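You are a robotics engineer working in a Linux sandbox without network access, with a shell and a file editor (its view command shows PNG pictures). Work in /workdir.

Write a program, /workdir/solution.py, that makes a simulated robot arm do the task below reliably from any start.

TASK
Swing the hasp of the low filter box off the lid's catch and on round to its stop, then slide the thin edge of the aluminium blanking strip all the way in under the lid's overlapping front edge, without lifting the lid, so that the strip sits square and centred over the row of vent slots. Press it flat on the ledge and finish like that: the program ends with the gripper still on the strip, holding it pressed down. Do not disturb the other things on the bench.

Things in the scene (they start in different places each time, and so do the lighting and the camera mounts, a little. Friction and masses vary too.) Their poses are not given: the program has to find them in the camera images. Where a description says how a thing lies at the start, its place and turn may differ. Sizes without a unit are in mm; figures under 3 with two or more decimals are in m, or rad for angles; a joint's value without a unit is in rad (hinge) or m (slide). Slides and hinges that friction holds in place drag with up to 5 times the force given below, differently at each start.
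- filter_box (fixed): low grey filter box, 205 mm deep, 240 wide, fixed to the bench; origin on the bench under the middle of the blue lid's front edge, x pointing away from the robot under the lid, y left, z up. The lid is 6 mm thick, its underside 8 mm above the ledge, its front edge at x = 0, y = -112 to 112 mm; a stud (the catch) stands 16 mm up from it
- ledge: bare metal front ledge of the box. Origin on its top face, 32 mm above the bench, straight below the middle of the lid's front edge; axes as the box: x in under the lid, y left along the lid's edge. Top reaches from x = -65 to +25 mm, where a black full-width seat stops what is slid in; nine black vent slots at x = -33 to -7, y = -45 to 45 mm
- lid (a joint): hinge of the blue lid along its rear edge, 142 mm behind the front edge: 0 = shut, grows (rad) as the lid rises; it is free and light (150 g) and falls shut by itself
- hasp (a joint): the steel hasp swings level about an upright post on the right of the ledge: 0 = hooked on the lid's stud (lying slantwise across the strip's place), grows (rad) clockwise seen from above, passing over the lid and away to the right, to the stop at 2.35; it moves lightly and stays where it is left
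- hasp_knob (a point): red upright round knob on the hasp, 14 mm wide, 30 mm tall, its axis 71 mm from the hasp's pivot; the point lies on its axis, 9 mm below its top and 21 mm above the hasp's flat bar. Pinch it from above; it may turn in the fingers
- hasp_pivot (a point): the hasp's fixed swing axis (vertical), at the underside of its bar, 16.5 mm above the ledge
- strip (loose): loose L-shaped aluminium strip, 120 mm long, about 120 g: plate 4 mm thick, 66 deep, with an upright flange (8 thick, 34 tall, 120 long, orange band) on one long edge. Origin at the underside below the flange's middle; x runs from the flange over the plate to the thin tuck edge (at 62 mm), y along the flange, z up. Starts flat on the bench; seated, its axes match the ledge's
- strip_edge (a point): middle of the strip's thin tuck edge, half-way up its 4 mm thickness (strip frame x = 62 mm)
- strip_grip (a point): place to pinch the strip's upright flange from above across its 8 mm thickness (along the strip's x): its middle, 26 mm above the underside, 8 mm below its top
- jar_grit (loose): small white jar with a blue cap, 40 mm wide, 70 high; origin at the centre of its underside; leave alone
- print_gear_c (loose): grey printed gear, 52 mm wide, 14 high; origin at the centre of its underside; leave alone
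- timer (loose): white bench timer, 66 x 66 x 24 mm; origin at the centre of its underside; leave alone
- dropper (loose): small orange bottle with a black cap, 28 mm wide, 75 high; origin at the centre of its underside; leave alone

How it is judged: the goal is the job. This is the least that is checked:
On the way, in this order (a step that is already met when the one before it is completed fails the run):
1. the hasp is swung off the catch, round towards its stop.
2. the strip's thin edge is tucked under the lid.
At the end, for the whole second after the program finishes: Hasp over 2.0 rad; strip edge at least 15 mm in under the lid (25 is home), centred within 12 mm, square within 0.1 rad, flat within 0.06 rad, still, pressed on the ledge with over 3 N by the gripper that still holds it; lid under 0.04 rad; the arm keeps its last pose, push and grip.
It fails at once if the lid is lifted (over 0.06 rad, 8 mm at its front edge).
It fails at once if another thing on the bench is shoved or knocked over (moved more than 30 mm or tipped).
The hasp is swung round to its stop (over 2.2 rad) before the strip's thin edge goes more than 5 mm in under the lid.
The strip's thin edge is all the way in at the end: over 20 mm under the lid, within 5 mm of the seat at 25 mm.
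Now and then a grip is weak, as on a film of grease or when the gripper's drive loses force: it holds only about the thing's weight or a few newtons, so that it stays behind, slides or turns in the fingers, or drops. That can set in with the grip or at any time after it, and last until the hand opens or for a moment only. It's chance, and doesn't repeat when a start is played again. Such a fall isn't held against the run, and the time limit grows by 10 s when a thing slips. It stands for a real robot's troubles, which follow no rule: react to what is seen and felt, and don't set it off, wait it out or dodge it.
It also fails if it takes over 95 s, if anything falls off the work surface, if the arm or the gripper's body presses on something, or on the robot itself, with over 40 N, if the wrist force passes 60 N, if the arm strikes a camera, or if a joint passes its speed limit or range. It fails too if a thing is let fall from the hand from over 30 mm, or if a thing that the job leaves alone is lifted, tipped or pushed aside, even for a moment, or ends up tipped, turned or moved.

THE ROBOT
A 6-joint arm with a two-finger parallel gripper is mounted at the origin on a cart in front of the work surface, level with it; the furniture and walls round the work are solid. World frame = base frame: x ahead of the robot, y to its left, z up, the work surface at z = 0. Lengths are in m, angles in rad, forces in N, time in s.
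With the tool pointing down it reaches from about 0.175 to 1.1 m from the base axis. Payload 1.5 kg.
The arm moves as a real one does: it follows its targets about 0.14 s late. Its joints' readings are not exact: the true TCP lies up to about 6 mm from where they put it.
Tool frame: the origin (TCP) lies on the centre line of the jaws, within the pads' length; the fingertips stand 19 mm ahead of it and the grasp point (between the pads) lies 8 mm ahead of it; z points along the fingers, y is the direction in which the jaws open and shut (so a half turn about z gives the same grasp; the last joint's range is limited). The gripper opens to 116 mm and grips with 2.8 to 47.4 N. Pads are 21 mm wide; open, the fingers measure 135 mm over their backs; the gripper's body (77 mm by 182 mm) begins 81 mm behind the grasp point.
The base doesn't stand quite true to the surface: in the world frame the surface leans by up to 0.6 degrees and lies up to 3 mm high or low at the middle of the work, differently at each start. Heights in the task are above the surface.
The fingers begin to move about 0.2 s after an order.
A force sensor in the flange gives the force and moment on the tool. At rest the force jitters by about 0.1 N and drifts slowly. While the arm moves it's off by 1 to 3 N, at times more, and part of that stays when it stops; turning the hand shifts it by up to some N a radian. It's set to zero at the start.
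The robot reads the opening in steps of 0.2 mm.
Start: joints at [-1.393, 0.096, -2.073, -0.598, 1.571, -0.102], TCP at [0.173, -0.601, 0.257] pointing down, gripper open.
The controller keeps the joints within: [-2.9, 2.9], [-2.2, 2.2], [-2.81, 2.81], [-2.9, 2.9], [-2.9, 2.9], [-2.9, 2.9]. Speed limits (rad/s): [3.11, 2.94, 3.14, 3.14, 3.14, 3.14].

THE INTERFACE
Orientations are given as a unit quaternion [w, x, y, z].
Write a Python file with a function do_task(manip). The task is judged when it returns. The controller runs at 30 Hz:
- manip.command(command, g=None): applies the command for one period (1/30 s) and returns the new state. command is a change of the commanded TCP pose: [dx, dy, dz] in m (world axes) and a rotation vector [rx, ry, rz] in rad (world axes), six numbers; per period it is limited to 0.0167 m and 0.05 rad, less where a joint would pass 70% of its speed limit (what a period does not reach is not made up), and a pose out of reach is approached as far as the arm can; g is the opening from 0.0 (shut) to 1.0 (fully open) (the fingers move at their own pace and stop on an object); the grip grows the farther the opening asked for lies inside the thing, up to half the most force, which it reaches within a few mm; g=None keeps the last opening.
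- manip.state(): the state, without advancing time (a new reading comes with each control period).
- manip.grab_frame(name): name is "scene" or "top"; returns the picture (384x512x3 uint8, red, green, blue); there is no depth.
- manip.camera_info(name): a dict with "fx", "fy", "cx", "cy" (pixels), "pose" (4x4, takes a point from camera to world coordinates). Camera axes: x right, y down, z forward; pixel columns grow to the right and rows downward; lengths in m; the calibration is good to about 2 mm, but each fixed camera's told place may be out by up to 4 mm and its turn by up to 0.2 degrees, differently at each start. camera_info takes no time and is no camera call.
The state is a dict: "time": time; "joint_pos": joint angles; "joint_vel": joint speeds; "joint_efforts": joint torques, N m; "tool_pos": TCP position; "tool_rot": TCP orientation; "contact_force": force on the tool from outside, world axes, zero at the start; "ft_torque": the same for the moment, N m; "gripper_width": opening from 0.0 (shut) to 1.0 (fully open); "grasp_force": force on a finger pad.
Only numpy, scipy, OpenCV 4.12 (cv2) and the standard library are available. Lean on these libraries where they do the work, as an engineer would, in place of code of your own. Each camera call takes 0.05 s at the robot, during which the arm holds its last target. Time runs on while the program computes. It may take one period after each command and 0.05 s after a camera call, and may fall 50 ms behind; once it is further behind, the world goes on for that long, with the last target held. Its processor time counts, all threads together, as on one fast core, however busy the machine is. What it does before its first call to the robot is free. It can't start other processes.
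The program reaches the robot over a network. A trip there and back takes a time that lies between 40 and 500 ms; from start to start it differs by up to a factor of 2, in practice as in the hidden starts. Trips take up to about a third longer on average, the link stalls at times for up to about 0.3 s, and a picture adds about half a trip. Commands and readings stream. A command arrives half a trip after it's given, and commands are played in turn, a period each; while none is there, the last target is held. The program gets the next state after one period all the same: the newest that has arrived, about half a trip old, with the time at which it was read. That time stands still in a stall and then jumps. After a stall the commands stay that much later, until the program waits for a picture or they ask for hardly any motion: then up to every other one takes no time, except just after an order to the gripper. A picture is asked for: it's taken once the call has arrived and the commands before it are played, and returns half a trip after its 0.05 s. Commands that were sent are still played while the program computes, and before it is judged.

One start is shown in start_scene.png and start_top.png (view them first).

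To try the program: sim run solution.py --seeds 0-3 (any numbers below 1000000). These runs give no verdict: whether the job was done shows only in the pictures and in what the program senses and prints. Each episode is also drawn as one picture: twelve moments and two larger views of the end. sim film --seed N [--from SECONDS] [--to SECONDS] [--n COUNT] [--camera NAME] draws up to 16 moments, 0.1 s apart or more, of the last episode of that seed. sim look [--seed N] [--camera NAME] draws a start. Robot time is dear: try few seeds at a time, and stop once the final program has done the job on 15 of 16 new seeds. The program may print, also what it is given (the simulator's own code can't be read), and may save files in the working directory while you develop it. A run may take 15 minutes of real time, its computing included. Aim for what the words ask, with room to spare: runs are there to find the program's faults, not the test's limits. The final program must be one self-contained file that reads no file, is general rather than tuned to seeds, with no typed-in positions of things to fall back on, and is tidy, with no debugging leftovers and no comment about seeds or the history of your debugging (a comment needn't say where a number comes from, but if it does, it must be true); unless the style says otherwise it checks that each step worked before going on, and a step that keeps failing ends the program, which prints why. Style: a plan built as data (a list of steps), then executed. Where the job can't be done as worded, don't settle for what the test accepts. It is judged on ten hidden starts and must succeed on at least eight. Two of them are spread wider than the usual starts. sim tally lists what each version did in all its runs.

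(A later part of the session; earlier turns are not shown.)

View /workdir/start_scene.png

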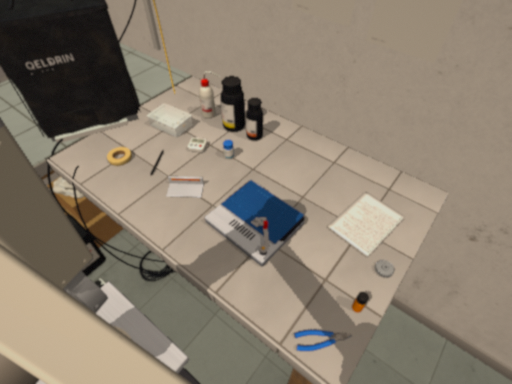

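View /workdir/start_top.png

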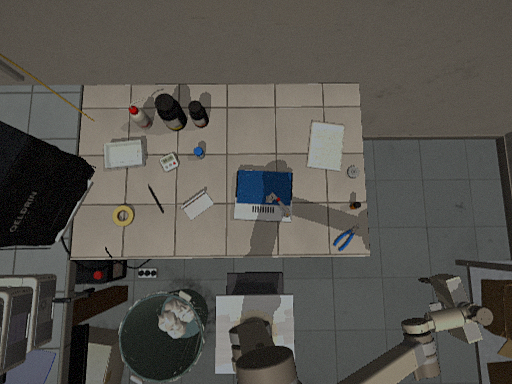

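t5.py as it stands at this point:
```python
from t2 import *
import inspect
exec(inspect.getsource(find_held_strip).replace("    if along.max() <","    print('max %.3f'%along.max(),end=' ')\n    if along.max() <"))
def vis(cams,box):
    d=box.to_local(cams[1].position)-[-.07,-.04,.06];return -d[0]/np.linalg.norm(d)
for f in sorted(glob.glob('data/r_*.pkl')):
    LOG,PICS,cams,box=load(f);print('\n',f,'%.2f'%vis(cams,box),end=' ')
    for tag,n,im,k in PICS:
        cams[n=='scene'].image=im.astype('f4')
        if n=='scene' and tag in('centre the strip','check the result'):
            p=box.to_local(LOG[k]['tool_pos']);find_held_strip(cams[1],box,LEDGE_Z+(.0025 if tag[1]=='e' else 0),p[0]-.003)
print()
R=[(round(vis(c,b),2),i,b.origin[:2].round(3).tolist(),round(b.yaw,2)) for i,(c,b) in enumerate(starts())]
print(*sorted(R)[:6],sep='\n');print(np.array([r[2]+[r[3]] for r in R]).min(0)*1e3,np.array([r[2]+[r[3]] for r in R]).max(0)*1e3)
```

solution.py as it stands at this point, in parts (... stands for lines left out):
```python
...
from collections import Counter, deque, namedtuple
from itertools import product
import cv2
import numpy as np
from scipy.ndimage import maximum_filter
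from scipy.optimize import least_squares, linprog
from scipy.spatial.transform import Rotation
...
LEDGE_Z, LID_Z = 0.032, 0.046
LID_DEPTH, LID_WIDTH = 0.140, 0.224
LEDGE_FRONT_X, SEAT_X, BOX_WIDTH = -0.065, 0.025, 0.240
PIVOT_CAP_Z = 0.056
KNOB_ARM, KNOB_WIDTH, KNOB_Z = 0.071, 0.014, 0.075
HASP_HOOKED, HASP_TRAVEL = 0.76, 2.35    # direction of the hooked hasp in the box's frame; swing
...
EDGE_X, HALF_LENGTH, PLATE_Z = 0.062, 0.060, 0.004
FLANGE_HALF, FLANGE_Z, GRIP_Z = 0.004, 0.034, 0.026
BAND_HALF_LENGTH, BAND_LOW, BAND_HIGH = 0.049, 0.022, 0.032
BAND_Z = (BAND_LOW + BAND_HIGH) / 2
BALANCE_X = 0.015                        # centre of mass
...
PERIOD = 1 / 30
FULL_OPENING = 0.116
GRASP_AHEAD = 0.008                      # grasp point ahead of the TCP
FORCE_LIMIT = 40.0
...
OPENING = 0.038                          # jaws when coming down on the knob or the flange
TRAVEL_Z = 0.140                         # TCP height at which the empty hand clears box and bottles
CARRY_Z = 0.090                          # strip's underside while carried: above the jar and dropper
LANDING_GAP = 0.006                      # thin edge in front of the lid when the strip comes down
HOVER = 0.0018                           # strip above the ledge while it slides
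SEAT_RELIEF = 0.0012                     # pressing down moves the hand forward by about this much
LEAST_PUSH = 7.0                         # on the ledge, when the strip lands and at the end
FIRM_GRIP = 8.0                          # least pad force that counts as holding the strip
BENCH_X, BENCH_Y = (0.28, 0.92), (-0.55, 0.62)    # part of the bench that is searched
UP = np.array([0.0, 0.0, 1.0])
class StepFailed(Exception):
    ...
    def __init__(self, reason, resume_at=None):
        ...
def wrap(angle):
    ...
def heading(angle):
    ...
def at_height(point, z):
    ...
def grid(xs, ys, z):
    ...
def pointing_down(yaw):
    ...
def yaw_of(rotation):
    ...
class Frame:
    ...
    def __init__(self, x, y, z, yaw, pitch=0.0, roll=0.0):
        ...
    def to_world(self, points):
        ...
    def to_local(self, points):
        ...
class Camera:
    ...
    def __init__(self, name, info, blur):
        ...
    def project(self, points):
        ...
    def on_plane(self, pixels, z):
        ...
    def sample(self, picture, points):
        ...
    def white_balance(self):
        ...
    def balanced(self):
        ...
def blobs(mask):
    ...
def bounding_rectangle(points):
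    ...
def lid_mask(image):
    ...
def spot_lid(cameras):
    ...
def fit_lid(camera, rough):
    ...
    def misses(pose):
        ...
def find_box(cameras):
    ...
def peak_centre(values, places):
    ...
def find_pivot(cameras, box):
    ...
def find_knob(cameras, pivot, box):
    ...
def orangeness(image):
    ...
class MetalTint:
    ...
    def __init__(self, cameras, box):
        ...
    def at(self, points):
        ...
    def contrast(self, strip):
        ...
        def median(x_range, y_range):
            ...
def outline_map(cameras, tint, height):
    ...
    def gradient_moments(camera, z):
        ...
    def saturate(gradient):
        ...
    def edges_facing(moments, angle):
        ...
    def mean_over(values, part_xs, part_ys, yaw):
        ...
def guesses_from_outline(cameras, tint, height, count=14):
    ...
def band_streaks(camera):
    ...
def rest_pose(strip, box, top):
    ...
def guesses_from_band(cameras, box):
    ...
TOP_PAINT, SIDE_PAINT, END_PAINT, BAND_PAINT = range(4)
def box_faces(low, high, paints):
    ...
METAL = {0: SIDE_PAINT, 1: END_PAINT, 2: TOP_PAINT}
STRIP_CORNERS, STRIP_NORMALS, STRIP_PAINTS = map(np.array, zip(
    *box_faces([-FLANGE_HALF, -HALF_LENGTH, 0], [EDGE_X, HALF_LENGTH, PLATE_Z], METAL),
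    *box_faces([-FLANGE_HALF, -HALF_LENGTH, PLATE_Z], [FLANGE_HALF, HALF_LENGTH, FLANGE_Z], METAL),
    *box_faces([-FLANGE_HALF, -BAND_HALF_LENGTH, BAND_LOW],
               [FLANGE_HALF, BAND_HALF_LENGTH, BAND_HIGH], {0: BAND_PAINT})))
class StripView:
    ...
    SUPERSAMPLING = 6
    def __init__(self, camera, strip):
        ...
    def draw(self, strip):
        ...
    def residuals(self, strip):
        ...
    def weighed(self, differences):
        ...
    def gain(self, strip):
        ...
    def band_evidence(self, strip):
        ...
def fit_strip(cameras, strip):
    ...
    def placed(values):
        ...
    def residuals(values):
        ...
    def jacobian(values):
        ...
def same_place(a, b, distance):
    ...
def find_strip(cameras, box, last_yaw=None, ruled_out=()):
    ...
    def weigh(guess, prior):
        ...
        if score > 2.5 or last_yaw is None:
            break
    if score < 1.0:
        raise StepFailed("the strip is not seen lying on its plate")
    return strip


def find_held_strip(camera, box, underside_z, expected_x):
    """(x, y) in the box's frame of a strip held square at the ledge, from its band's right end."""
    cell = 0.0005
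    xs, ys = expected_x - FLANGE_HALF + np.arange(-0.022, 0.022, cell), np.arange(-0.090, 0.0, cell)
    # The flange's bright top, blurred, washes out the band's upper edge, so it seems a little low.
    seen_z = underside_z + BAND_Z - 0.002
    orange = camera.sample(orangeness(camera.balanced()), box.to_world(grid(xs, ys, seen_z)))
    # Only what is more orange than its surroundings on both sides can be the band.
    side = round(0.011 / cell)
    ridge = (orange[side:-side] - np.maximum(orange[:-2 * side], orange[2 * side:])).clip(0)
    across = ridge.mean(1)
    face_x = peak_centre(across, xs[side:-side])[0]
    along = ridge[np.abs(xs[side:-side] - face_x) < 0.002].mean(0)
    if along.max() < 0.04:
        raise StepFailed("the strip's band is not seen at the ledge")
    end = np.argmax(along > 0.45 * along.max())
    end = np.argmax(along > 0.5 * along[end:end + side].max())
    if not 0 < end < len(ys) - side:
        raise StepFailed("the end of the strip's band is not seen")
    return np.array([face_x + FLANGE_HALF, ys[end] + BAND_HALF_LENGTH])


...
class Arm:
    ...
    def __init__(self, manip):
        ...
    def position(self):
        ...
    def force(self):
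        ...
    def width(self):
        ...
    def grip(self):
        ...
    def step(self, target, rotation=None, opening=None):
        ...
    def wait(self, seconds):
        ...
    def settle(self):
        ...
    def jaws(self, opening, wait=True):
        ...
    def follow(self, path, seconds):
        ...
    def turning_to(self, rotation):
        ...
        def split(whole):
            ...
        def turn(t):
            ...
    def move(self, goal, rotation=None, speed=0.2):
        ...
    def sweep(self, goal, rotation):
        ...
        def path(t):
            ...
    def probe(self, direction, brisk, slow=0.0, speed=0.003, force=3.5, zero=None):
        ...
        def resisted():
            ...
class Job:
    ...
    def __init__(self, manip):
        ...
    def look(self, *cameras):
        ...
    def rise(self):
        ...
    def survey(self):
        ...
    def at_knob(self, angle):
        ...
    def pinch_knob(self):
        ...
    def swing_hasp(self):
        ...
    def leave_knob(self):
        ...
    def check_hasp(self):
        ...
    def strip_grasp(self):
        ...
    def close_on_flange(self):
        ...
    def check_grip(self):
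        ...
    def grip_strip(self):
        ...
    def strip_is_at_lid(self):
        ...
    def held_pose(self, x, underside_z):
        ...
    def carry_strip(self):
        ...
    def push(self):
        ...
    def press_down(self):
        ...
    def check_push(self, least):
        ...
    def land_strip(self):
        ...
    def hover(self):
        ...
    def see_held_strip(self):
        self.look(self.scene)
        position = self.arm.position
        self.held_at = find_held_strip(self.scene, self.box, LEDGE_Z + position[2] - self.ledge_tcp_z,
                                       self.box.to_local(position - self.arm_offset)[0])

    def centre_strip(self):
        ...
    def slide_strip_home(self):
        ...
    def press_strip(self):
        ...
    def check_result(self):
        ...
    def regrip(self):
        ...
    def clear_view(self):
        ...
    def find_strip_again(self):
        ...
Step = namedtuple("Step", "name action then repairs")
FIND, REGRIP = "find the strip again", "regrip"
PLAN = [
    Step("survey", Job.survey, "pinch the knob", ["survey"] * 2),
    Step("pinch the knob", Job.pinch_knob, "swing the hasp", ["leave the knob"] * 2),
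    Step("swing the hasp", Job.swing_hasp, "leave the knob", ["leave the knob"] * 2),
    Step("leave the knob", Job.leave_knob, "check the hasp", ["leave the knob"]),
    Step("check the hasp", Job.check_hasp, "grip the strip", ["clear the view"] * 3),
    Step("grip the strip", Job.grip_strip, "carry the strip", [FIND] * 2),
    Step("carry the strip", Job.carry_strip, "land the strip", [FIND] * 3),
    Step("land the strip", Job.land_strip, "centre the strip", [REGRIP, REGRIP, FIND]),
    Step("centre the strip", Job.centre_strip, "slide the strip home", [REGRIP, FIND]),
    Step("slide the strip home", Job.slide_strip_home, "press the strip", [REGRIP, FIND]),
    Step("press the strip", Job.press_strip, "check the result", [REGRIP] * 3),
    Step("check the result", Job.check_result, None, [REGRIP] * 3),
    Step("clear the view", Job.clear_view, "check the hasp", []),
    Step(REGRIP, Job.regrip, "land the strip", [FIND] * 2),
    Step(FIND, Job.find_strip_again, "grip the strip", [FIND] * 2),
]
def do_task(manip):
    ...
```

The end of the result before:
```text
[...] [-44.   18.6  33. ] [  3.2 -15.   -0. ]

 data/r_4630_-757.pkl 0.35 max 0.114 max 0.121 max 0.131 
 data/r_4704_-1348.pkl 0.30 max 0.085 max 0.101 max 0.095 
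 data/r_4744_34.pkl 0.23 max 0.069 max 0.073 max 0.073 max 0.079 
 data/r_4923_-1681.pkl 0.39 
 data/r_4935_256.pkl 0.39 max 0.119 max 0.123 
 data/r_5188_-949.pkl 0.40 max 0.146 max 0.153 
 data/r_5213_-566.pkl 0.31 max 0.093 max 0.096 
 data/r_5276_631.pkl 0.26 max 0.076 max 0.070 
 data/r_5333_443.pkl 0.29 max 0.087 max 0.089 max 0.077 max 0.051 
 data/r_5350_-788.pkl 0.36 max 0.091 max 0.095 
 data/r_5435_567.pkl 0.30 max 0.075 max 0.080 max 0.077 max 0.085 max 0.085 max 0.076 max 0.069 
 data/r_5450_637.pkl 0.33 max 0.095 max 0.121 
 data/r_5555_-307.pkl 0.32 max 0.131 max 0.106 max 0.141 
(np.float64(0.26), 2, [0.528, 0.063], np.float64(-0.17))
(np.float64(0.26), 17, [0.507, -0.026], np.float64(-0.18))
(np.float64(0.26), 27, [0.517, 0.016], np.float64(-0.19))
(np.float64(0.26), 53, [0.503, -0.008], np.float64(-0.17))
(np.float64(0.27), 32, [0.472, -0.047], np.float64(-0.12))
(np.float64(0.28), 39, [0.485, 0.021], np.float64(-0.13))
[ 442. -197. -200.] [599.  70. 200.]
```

```bash
cd /workdir; cat > e10.py <<'E'
exec(open('ed.py').read())
between("    if along.max() < 0.04:","    return np.array([face_x",'''    if along.max() < 0.025:
        raise StepFailed("the strip's band is not seen at the ledge")
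    # Follow the band rightwards from its clearest place until it fades to half of its last strength.
    end = np.argmax(along)
    while end > 0 and along[end - 1] > 0.5 * along[end:end + side].max():
        end -= 1
    if not 0 < end < len(ys) - side:
        raise StepFailed("the end of the strip's band is not seen")
''')
open('solution.py','w').write(s)
E
python3 e10.py; sed -i 's/;find_held_strip(cams\[1\],box,LEDGE_Z+(.0025 if tag\[1\]==.e. else 0),p\[0\]-.003)/;print(find_held_strip(cams[1],box,LEDGE_Z+(.0025 if tag[1]=="e" else 0),p[0]-.003)*1e3,end="")/; /^R=/,$d' t5.py; python3 t5.py | sed 's/max 0.[0-9]* //g'; cat solution.py devtail.py hookC.py > devC.py;  sim run devC.py --seeds 22 | grep -v "leave the"
```

```text

 data/r_4630_-757.pkl 0.35 [-70.4  -8.5][-70.4  -1. ][-37.9  -1. ]
 data/r_4704_-1348.pkl 0.30 [-74.2   9. ][-73.3  -1. ][-37.9  -0.5]
 data/r_4744_34.pkl 0.23 [-71.6   9. ][-71.7   3.5][-71.4   1.5][-39.6  -2. ]
 data/r_4923_-1681.pkl 0.39 
 data/r_4935_256.pkl 0.39 [-69.7   1.5][-36.7   0.5]
 data/r_5188_-949.pkl 0.40 [-69.3   1. ][-37.2   0. ]
 data/r_5213_-566.pkl 0.31 [-71.   -0.5][-38.7   0. ]
 data/r_5276_631.pkl 0.26 [-69.3   1. ][-37.2   1.5]
 data/r_5333_443.pkl 0.29 [-81.5  14. ][-80.8   8. ][-80.5   5. ]seed 22: ran (67.92 s, 2.19 s of it while the program computed)
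  peaks (forces smoothed over 0.04 s; joint_speed as a share of its limit): {'wrist_N': 28.02, 'joint_speed': 0.5}
  printed:
    0.7 survey       [-344.8 -412.5  256.7] F [ 0.  -0.1  0. ] pk 0 w 115.9 g 0 box [ 492.3 -168.2    0. ] 0.06 strip [620.9 171.9  -0. ] 2.29 hasp 0.079 delay 0.44
    6.7 pinch the kn [ 21.  -59.1  83.8] F [2.5 2.2 2.7] pk 4 w 13.7 g 22 
    14.0 swing the ha [ -36.1 -170.8   84.4] F [18.4 -7.5 -1.7] pk 29 w 13.7 g 22 
    18.7 check the ha [148.5 331.1 140.8] F [ 2.8 -0.4  0.5] pk 2 w 38.0 g 0 hasp 2.354 off [3.3 0.2 0. ]
    24.6 grip the str [151.8 331.2  34.7] F [2.3 0.2 0.5] pk 3 w 7.9 g 24 
    29.5 carry the st [-64.7  -0.5  86.8] F [-0.4 -0.1 -1.2] pk 4 w 7.9 g 24 
    31.8 land the str [-44.4  19.3  87. ] F [-0.3  0.1  0.1] pk 3 w 29.9 g 0 
    31.8 s: 'land the strip' failed: forced drop
    36.2 find the str [-344.2 -412.4  257.1] F [ 0.8 -0.5 -0.3] pk 3 w 38.0 g 0 [-44.   18.7  33. ] [  3.2 -15.    0. ]
    46.8 grip the str [-49.4  18.1  66.7] F [0.7 1.9 3. ] pk 5 w 7.9 g 24 
    49.1 carry the st [-64.6  -0.5  86.8] F [ 2.3  1.6 -1. ] pk 4 w 7.9 g 24 
    52.8 land the str [-63.6  -1.2  67. ] F [-1.5  3.4 18.1] pk 19 w 7.9 g 24 
    54.4 centre the s [-65.   -0.2  69.7] F [ 2.5  1.3 -1.5] pk 19 w 7.9 g 24 held [[-68.5, 0.5]]
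    62.6 slide the st [-32.7  -1.1  70. ] F [ 2.1  1.6 -1.5] pk 5 w 7.9 g 24 
    65.7 press the st [-31.8  -0.8  67.1] F [0.2 2.6 9.7] pk 10 w 7.9 g 24 
    done: the strip is 26.2 mm under the lid and 0.0 mm off centre, pressed with 11.2 N
    66.4 check the re [-31.8  -0.8  67.1] F [0.1 2.6 9.7] pk 10 w 7.9 g 24 held [[-35.8, 0.0]]
    data/r_4923_-1681.pkl
seed 22 drawn, picture: /workdir/pics/film_72_22.png
1 run
Traceback (most recent call last):
  File "/workdir/t5.py", line 11, in <module>
    p=box.to_local(LOG[k]['tool_pos']);print(find_held_strip(cams[1],box,LEDGE_Z+(.0025 if tag[1]=="e" else 0),p[0]-.003)*1e3,end="")
                                             ~~~~~~~~~~~~~~~^^^^^^^^^^^^^^^^^^^^^^^^^^^^^^^^^^^^^^^^^^^^^^^^^^^^^^^^^^^^^
  File "<string>", line 22, in find_held_strip
solution.StepFailed: the end of the strip's band is not seen
```

```bash
cd /workdir; cat > e11.py <<'E'
exec(open('ed.py').read())
rep('''def find_held_strip(camera, box, underside_z, expected_x):
    """(x, y) in the box's frame of a strip held square at the ledge, from its band's right end."""''','''def find_held_strip(camera, box, underside_z, hand):
    """(x, y) in the box's frame of a strip held square at the ledge, from its band's right end,
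    which shows between the fingers (at hand, in the box's frame) and the hasp's post."""''')
rep("    xs, ys = expected_x - FLANGE_HALF + np.arange(-0.022, 0.022, cell), np.arange(-0.090, 0.0, cell)\n","    xs = hand[0] - FLANGE_HALF + np.arange(-0.022, 0.022, cell)\n    ys = np.arange(-0.088, max(hand[1], -0.030) - 0.008, cell)\n")
rep("self.box.to_local(position - self.arm_offset)[0])\n\n    def centre","self.box.to_local(position - self.arm_offset))\n\n    def centre")
open('solution.py','w').write(s)
E
python3 e11.py; sed -i 's/p\[0\]-.003/p-[.003,0,0]/' t5.py; python3 t5.py | sed 's/max 0.[0-9]* //g'; sed -n '/^# -* the arm/,$p' solution.py; awk 'length>110' solution.py | wc -l; wc -l solution.py
```

```text

 data/r_4630_-757.pkl 0.35 [-70.4  -8.5][-70.4  -1. ][-37.9  -1. ]
 data/r_4704_-1348.pkl 0.30 [-74.2   9. ][-73.3  -1. ][-37.8  -0.5]
 data/r_4744_34.pkl 0.23 [-71.4   9. ][-71.6   3.5][-71.2   1.5][-39.6  -2. ]
 data/r_4923_-1681.pkl 0.39 [-68.5   0.5][-35.9   0. ]
 data/r_4935_256.pkl 0.39 [-69.8   1. ][-36.8   0.5]
 data/r_5188_-949.pkl 0.40 [-69.4   1. ][-37.2   0. ]
 data/r_5213_-566.pkl 0.31 [-71.   -0.5][-38.7   0. ]
 data/r_5276_631.pkl 0.26 [-69.4   1. ][-37.5   1. ]
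 data/r_5333_443.pkl 0.29 [-81.4  14. ][-80.7   8. ][-80.7   5. ]# ------------------------------------------------------------------------------------ the arm
class Arm:
    """Streams TCP targets, and watches the wrist force and the thing in the jaws."""

    def __init__(self, manip):
        self.manip = manip
        self.state = manip.state()
        self.target = self.position
        self.rotation = Rotation.from_quat(self.state["tool_rot"], scalar_first=True)
        self.home = self.target, self.rotation
        self.forces = deque([np.array(self.state["contact_force"])], maxlen=5)
        self.delay = 0.8             # from a command to the reading that shows its effect
        self.holding = False
        self.overloaded = False

    @property
    def position(self):
        return np.array(self.state["tool_pos"])

    @property
    def force(self):
        return np.mean(self.forces, axis=0)

    @property
    def width(self):
        return self.state["gripper_width"] * FULL_OPENING

    @property
    def grip(self):
        return self.state["grasp_force"]

    def step(self, target, rotation=None, opening=None):
        rotation = self.rotation if rotation is None else rotation
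        change = np.r_[target - self.target, (rotation * self.rotation.inv()).as_rotvec()]
        self.state = self.manip.command(change, None if opening is None else opening / FULL_OPENING)
        self.target, self.rotation = np.array(target), rotation
        self.forces.append(np.array(self.state["contact_force"]))
        if self.holding and self.width < FLANGE_HALF:
            self.holding = False
            raise StepFailed("the strip slipped out of the fingers", "find the strip again")
        was_overloaded = self.overloaded
        self.overloaded = np.linalg.norm(self.forces[-1]) > FORCE_LIMIT
        if self.overloaded and not was_overloaded:
            relief = 0.003 * self.forces[-1] / np.linalg.norm(self.forces[-1])
            self.step(self.target + (self.position - self.target).clip(-0.006, 0.006) + relief)
            raise StepFailed("the hand ran into something")

    def wait(self, seconds):
        """Hold the target until the readings have moved on by that long."""
        until = self.state["time"] + seconds
        while self.state["time"] < until:
            self.step(self.target)

    def settle(self):
        """Hold the target until the readings show that the arm has come to rest."""
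        self.wait(self.delay)
        for _ in range(12):
            before = self.position
            self.wait(0.1)
            if np.linalg.norm(self.position - before) < 0.0002:
                break

    def jaws(self, opening, wait=True):
        self.holding = False
        self.step(self.target, opening=opening)
        if wait:
            self.wait(self.delay + 0.55)

    def follow(self, path, seconds):
        """Run along path(t) -> (position, rotation), t from 0 to 1, starting and ending softly."""
        for t in np.linspace(0, 1, int(max(seconds, 0.3) / PERIOD) + 1)[1:]:
            self.step(*path(t * t * (3 - 2 * t)))

    def turning_to(self, rotation):
        """Orientations on the way to another, and the time to allow. The wrist never winds past
        the half turn that faces the base."""
        def split(whole):
            yaw = yaw_of(whole)
            return yaw, (whole * pointing_down(yaw).inv()).as_rotvec()

        yaw, tilt = split(self.rotation)
        end_yaw, end_tilt = split(self.rotation if rotation is None else rotation)

        def turn(t):
            return (Rotation.from_rotvec(tilt + t * (end_tilt - tilt))
                    * pointing_down(yaw + t * (end_yaw - yaw)))

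        return turn, (abs(end_yaw - yaw) + np.linalg.norm(end_tilt - tilt)) / 0.9

    def move(self, goal, rotation=None, speed=0.2):
        start = self.target
        turn, seconds = self.turning_to(rotation)
        self.follow(lambda t: (start + t * (goal - start), turn(t)),
                    max(seconds, np.linalg.norm(goal - start) / speed))

    def sweep(self, goal, rotation):
        """Move round the base rather than straight across it."""
        start, end = (np.array([np.hypot(*p[:2]), np.arctan2(p[1], p[0]), p[2]])
                      for p in (self.target, goal))
        turn, seconds = self.turning_to(rotation)

        def path(t):
            radius, azimuth, z = start + t * (end - start)
            return radius * heading(azimuth) + z * UP, turn(t)

        self.follow(path, max(seconds, np.linalg.norm(goal - self.target) / 0.25))

    def probe(self, direction, brisk, slow=0.0, speed=0.003, force=3.5, zero=None):
        """Feel along a direction, first briskly and then at the given speed, for the given distances.
        Returns the TCP reading at which something pushed back with that force, or None."""
        zero = self.force if zero is None else zero
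        start = self.target
        slack = (self.target - self.position) @ direction

        def resisted():
            return (zero - self.forces[-1]) @ direction > force

        while not resisted() and (gone := (self.target - start) @ direction) < brisk + slow:
            # Readings come late, so the target may not run far ahead of them.
            lead = (self.target - self.position) @ direction - slack
            pace = 0.001 if lead > 0.004 else 0.010 if gone < brisk else speed
            self.step(self.target + direction * pace * PERIOD)
        contact = self.position if resisted() else None
        self.settle()
        return self.position if contact is None and resisted() else contact


# ------------------------------------------------------------------------------------ the steps
class Job:
    """The steps of the task and what they have found out so far."""

    def __init__(self, manip):
        self.manip = manip
        self.arm = Arm(manip)
        self.top = Camera("top", manip.camera_info("top"), blur=0.35)
        self.scene = Camera("scene", manip.camera_info("scene"), blur=0.85)
        self.cameras = self.top, self.scene
        self.box = self.pivot = self.hasp_angle = self.strip = None
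        self.stop_felt_at = None     # TCP reading with the hasp at its stop
        self.arm_offset = np.zeros(3)    # TCP reading minus what the cameras would say, at the box
        self.grip_side = 1           # the tool's x axis lies along (1) or against (-1) the strip's y
        self.ledge_tcp_z = None      # TCP reading with the held strip resting on the ledge
        self.held_at = None          # (x, y) of the held strip in the box's frame
        self.unloaded_force = None   # force reading with the strip hanging free over the ledge
        self.ruled_out = []          # supposed strips on which the jaws closed empty
        self.last_yaw = None         # yaw of the strip when the hand left it

    def look(self, *cameras):
        for camera in cameras:
            camera.image = self.manip.grab_frame(camera.name).astype(np.float32)
        self.arm.step(self.arm.target)

    def rise(self):
        if self.arm.target[2] < TRAVEL_Z:
            self.arm.move(at_height(self.arm.target, TRAVEL_Z), speed=0.12)

    def survey(self):
        began = self.arm.state["time"]
        self.look(*self.cameras)
        picture_time = (self.arm.state["time"] - began) / len(self.cameras)
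        self.arm.delay = float(np.clip(0.8 * picture_time + 0.15, 0.35, 0.9))
        self.box = find_box(self.cameras)
        self.pivot = find_pivot(self.cameras, self.box)
        self.hasp_angle = find_knob(self.cameras, self.pivot, self.box)
        self.strip = find_strip(self.cameras, self.box)

    # -- hasp
    def at_knob(self, angle):
        """Tool pose on the knob, with one pad before it and one behind it on its way round."""
        direction = self.box.yaw + HASP_HOOKED - angle
        return (self.pivot + KNOB_ARM * heading(direction) + (KNOB_Z + GRASP_AHEAD) * UP,
                pointing_down(direction))

    def pinch_knob(self):
        arm = self.arm
        # A little ahead of the knob, so that closing does not force the hasp against the catch.
        self.hasp_angle = min(self.hasp_angle + 0.08, HASP_TRAVEL - 0.15)
        position, rotation = self.at_knob(self.hasp_angle)
        arm.jaws(OPENING + 0.012, wait=arm.target[2] < TRAVEL_Z)
        self.rise()
        arm.sweep(at_height(position, TRAVEL_Z), rotation)
        arm.move(position, speed=0.06)
        for squeeze in (0.0004, 0.0009, 0.002):
            arm.jaws(KNOB_WIDTH - squeeze)
            if arm.grip > 0.5:
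                break
        if arm.grip < 0.5 or abs(arm.width - KNOB_WIDTH) > 0.003:
            raise StepFailed("the knob is not between the pads")

    def swing_hasp(self):
        arm = self.arm
        start, end = self.hasp_angle, HASP_TRAVEL - 0.14
        arm.follow(lambda t: self.at_knob(start + t * (end - start)), (end - start) / 0.65)
        arm.settle()
        onward = heading(self.box.yaw + HASP_HOOKED - HASP_TRAVEL - np.pi / 2)
        self.stop_felt_at = arm.probe(onward, 0.003, 0.026, speed=0.004, force=4.0)

    def leave_knob(self):
        self.arm.jaws(OPENING)
        self.rise()
        position, rotation = self.strip_grasp()
        self.arm.move(at_height(position, TRAVEL_Z), rotation, speed=0.25)

    def check_hasp(self):
        self.look(*self.cameras)
        self.hasp_angle = find_knob(self.cameras, self.pivot, self.box)
        if self.hasp_angle < HASP_TRAVEL - 0.07:
            raise StepFailed(f"the hasp is only at {self.hasp_angle:.2f} rad", "pinch the knob")
        if self.stop_felt_at is not None:
            inward = self.box.axes[:, 0]
            offset = (self.stop_felt_at - self.at_knob(HASP_TRAVEL)[0]) @ inward
            self.arm_offset = inward * np.clip(offset, -0.010, 0.010)

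    # -- strip
    def strip_grasp(self):
        """Tool pose on the flange; of the two grasps, the one that keeps the wrist in range."""
        turn = wrap(self.strip.yaw - self.box.yaw)
        self.grip_side = 1 if turn < 0 else -1
        return (self.strip.to_world([0, 0, GRIP_Z + GRASP_AHEAD]) + self.arm_offset,
                self.strip.rotation * pointing_down(self.grip_side * np.pi / 2))

    def close_on_flange(self):
        arm = self.arm
        arm.jaws(0.0)
        for _ in range(2):
            if arm.grip < FIRM_GRIP and arm.width > FLANGE_HALF:
                arm.jaws(0.020)
                arm.jaws(0.0)
        if abs(arm.width - 2 * FLANGE_HALF) > 0.002:
            raise StepFailed(f"the jaws closed to {arm.width * 1000:.1f} mm, not on the flange")
        arm.holding = True
        self.check_grip()

    def check_grip(self):
        if self.arm.grip < FIRM_GRIP:
            raise StepFailed(f"the grip is down to {self.arm.grip:.1f} N")

    def grip_strip(self):
        arm = self.arm
        position, rotation = self.strip_grasp()
        if self.strip_is_at_lid():
            # Closing is to draw the strip out a little, never to force it against the seat.
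            position = position - 0.005 * self.box.axes[:, 0]
        down = -self.strip.axes[:, 2]
        above = position - 0.027 * down
        if np.linalg.norm((above - arm.target)[:2]) > 0.02:
            arm.sweep(at_height(above, TRAVEL_Z), rotation)
        arm.move(above, rotation, speed=0.08)
        arm.settle()
        if arm.probe(down, 0.027, force=6.0) is not None:
            raise StepFailed("a finger came down on something")
        try:
            self.close_on_flange()
        finally:
            if arm.width < FLANGE_HALF:
                self.ruled_out.append(self.strip)

    def strip_is_at_lid(self):
        """Whether the strip was found lying on the ledge with its edge at or under the lid."""
        x, y, z = self.box.to_local(self.strip.to_world([EDGE_X, 0, 0]))
        return (abs(z - LEDGE_Z) < 0.004 and x > -0.004 and abs(y) < LID_WIDTH / 2
                and abs(wrap(self.strip.yaw - self.box.yaw)) < 0.3)

    def held_pose(self, x, underside_z):
        """Tool pose that holds the strip square and centred, with its flange at the box's x."""
        return (self.box.to_world([x, 0, underside_z + GRIP_Z + GRASP_AHEAD]) + self.arm_offset,
                pointing_down(self.box.yaw + self.grip_side * np.pi / 2))

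    def carry_strip(self):
        arm = self.arm
        if self.strip_is_at_lid():
            x = self.box.to_local(arm.target - self.arm_offset)[0]
            arm.move(arm.target + self.box.axes @ [-EDGE_X - LANDING_GAP - x, 0, HOVER], speed=0.025)
        position, rotation = self.held_pose(-EDGE_X + 0.006, CARRY_Z)
        arm.move(at_height(arm.target, position[2]), speed=0.08)
        arm.move(position, rotation)
        arm.move(*self.held_pose(-EDGE_X - LANDING_GAP, LEDGE_Z + 0.020), speed=0.06)
        arm.settle()
        self.ledge_tcp_z = self.held_pose(0, LEDGE_Z)[0][2]
        self.unloaded_force = arm.force

    def push(self):
        return self.arm.force[2] - self.unloaded_force[2]

    def press_down(self):
        """Add to the push in small steps: in contact the arm sticks, then gives all at once."""
        for _ in range(6):
            if self.push() >= LEAST_PUSH:
                break
            self.arm.step(self.arm.target - 0.0004 * UP)
            self.arm.wait(self.arm.delay + 0.2)
        self.check_push(LEAST_PUSH - 1)

    def check_push(self, least):
        self.check_grip()
        if self.push() < least:
            raise StepFailed(f"the push on the strip does not hold: {self.push():.1f} N")

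    def land_strip(self):
        """Set the strip down on the ledge, which flattens it and gives the ledge's height."""
        arm = self.arm
        to_go = arm.target[2] - self.ledge_tcp_z
        brisk = max(to_go - 0.005, 0.0)
        if arm.probe(-UP, brisk, to_go + 0.010 - brisk, speed=0.004, zero=self.unloaded_force) is None:
            raise StepFailed("the ledge is not felt under the strip")
        self.press_down()
        height_error = arm.position[2] - self.ledge_tcp_z
        if abs(height_error) > 0.008:
            raise StepFailed(f"the strip came down {height_error * 1000:.0f} mm off the ledge's height")
        self.ledge_tcp_z = arm.position[2] + 0.0003

    def hover(self):
        self.arm.move(at_height(self.arm.target, self.ledge_tcp_z + HOVER))
        self.arm.settle()
        self.unloaded_force = self.arm.force
        self.check_grip()

    def see_held_strip(self):
        self.look(self.scene)
        position = self.arm.position
        self.held_at = find_held_strip(self.scene, self.box, LEDGE_Z + position[2] - self.ledge_tcp_z,
                                       self.box.to_local(position - self.arm_offset))

    def centre_strip(self):
        arm = self.arm
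        self.hover()
        self.see_held_strip()
        for _ in range(3):
            if abs(self.held_at[1]) < 0.0022:
                return
            arm.move(arm.target - np.clip(self.held_at[1], -0.015, 0.015) * self.box.axes[:, 1], speed=0.015)
            arm.settle()
            self.see_held_strip()
        if abs(self.held_at[1]) > 0.004:
            raise StepFailed("the strip cannot be centred")

    def slide_strip_home(self):
        arm = self.arm
        inward = self.box.axes[:, 0]
        start = arm.position
        to_go = SEAT_X - EDGE_X - self.held_at[0]
        contact = arm.probe(inward, max(to_go - 0.003, 0.0), 0.012, speed=0.0025)
        if contact is None:
            raise StepFailed("the seat is not felt")
        short = to_go - (contact - start) @ inward
        # The joints stick under load: draw well back, then come up to just short of the seat, so that
        # the push to come rests on the ledge and not on the seat.
        for relief in (0.0045, SEAT_RELIEF):
            arm.move(arm.target + inward * ((contact - arm.target) @ inward - relief))
            arm.wait(0.3)
        arm.settle()
        if short > 0.005:
            raise StepFailed(f"the strip is stopped {short * 1000:.0f} mm short of the seat")

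    def press_strip(self):
        self.check_grip()
        self.unloaded_force = self.arm.force
        if self.arm.probe(-UP, 0.0, 0.007, speed=0.0015, force=4.0) is None:
            raise StepFailed("the strip gives way in the fingers")
        self.press_down()

    def check_result(self):
        self.see_held_strip()
        self.arm.wait(0.2)
        self.check_push(LEAST_PUSH - 1.5)
        if abs(self.arm.position[2] - self.ledge_tcp_z) > 0.003:
            raise StepFailed("the strip has moved in the fingers")
        depth, off_centre = self.held_at[0] + EDGE_X, self.held_at[1]
        seen = f"{depth * 1000:.1f} mm under the lid and {off_centre * 1000:.1f} mm off centre"
        if depth < SEAT_X - 0.004 or abs(off_centre) > 0.004:
            raise StepFailed(f"the strip is {seen}", "centre the strip")
        print(f"done: the strip is {seen}, pressed with {self.push():.1f} N")

    # -- repairs
    def regrip(self):
        """Let go of the strip where it rests on the ledge and take a fresh grip there."""
        arm = self.arm
        arm.jaws(0.024)
        position = at_height(arm.position, max(arm.position[2], self.ledge_tcp_z))
        if self.box.to_local(position - self.arm_offset)[0] > -EDGE_X:
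            # Closing is to draw the strip out a little, never to force it against the seat.
            position -= 0.004 * self.box.axes[:, 0]
        arm.move(position, speed=0.02)
        if arm.probe(-UP, position[2] - self.ledge_tcp_z, force=6.0) is not None:
            raise StepFailed("a finger came down on something")
        self.close_on_flange()

    def clear_view(self):
        self.arm.jaws(OPENING)
        self.rise()
        self.arm.sweep(*self.arm.home)

    def find_strip_again(self):
        """Let go and look for the strip wherever it has come to lie."""
        if self.arm.target[2] < TRAVEL_Z and self.strip not in self.ruled_out:
            self.last_yaw = yaw_of(self.arm.rotation) - self.grip_side * np.pi / 2
        self.clear_view()
        self.look(*self.cameras)
        self.strip = find_strip(self.cameras, self.box, self.last_yaw, self.ruled_out)


# ------------------------------------------------------------------------------------ the plan
# After a step's first, second, ... failure the plan goes on at its first, second, ... repair, unless
# the failure names a better place. When a step has no repair left, the program ends.
Step = namedtuple("Step", "name action then repairs")

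FIND, REGRIP = "find the strip again", "regrip"
PLAN = [
    Step("survey", Job.survey, "pinch the knob", ["survey"] * 2),
    Step("pinch the knob", Job.pinch_knob, "swing the hasp", ["leave the knob"] * 2),
    Step("swing the hasp", Job.swing_hasp, "leave the knob", ["leave the knob"] * 2),
    Step("leave the knob", Job.leave_knob, "check the hasp", ["leave the knob"]),
    Step("check the hasp", Job.check_hasp, "grip the strip", ["clear the view"] * 3),
    Step("grip the strip", Job.grip_strip, "carry the strip", [FIND] * 2),
    Step("carry the strip", Job.carry_strip, "land the strip", [FIND] * 3),
    Step("land the strip", Job.land_strip, "centre the strip", [REGRIP, REGRIP, FIND]),
    Step("centre the strip", Job.centre_strip, "slide the strip home", [REGRIP, FIND]),
    Step("slide the strip home", Job.slide_strip_home, "press the strip", [REGRIP, FIND]),
    Step("press the strip", Job.press_strip, "check the result", [REGRIP] * 3),
    Step("check the result", Job.check_result, None, [REGRIP] * 3),
    Step("clear the view", Job.clear_view, "check the hasp", []),
    Step(REGRIP, Job.regrip, "land the strip", [FIND] * 2),
    Step(FIND, Job.find_strip_again, "grip the strip", [FIND] * 2),
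]


def do_task(manip):
    job = Job(manip)
    steps = {step.name: step for step in PLAN}
    failures = Counter()
    name = PLAN[0].name
    while name:
        step = steps[name]
        try:
            step.action(job)
            name = step.then
        except StepFailed as failure:
            print(f"{job.arm.state['time']:.1f} s: '{name}' failed: {failure}")
            if failures[name] == len(step.repairs):
                print(f"giving up: '{name}' keeps failing")
                return
            name = failure.resume_at or step.repairs[failures[name]]
            failures[step.name] += 1
1
1001 solution.py
Traceback (most recent call last):
  File "/workdir/t5.py", line 11, in <module>
    p=box.to_local(LOG[k]['tool_pos']);print(find_held_strip(cams[1],box,LEDGE_Z+(.0025 if tag[1]=="e" else 0),p-[.003,0,0])*1e3,end="")
                                             ~~~~~~~~~~~~~~~^^^^^^^^^^^^^^^^^^^^^^^^^^^^^^^^^^^^^^^^^^^^^^^^^^^^^^^^^^^^^^^^
  File "<string>", line 24, in find_held_strip
solution.StepFailed: the end of the strip's band is not seen
```

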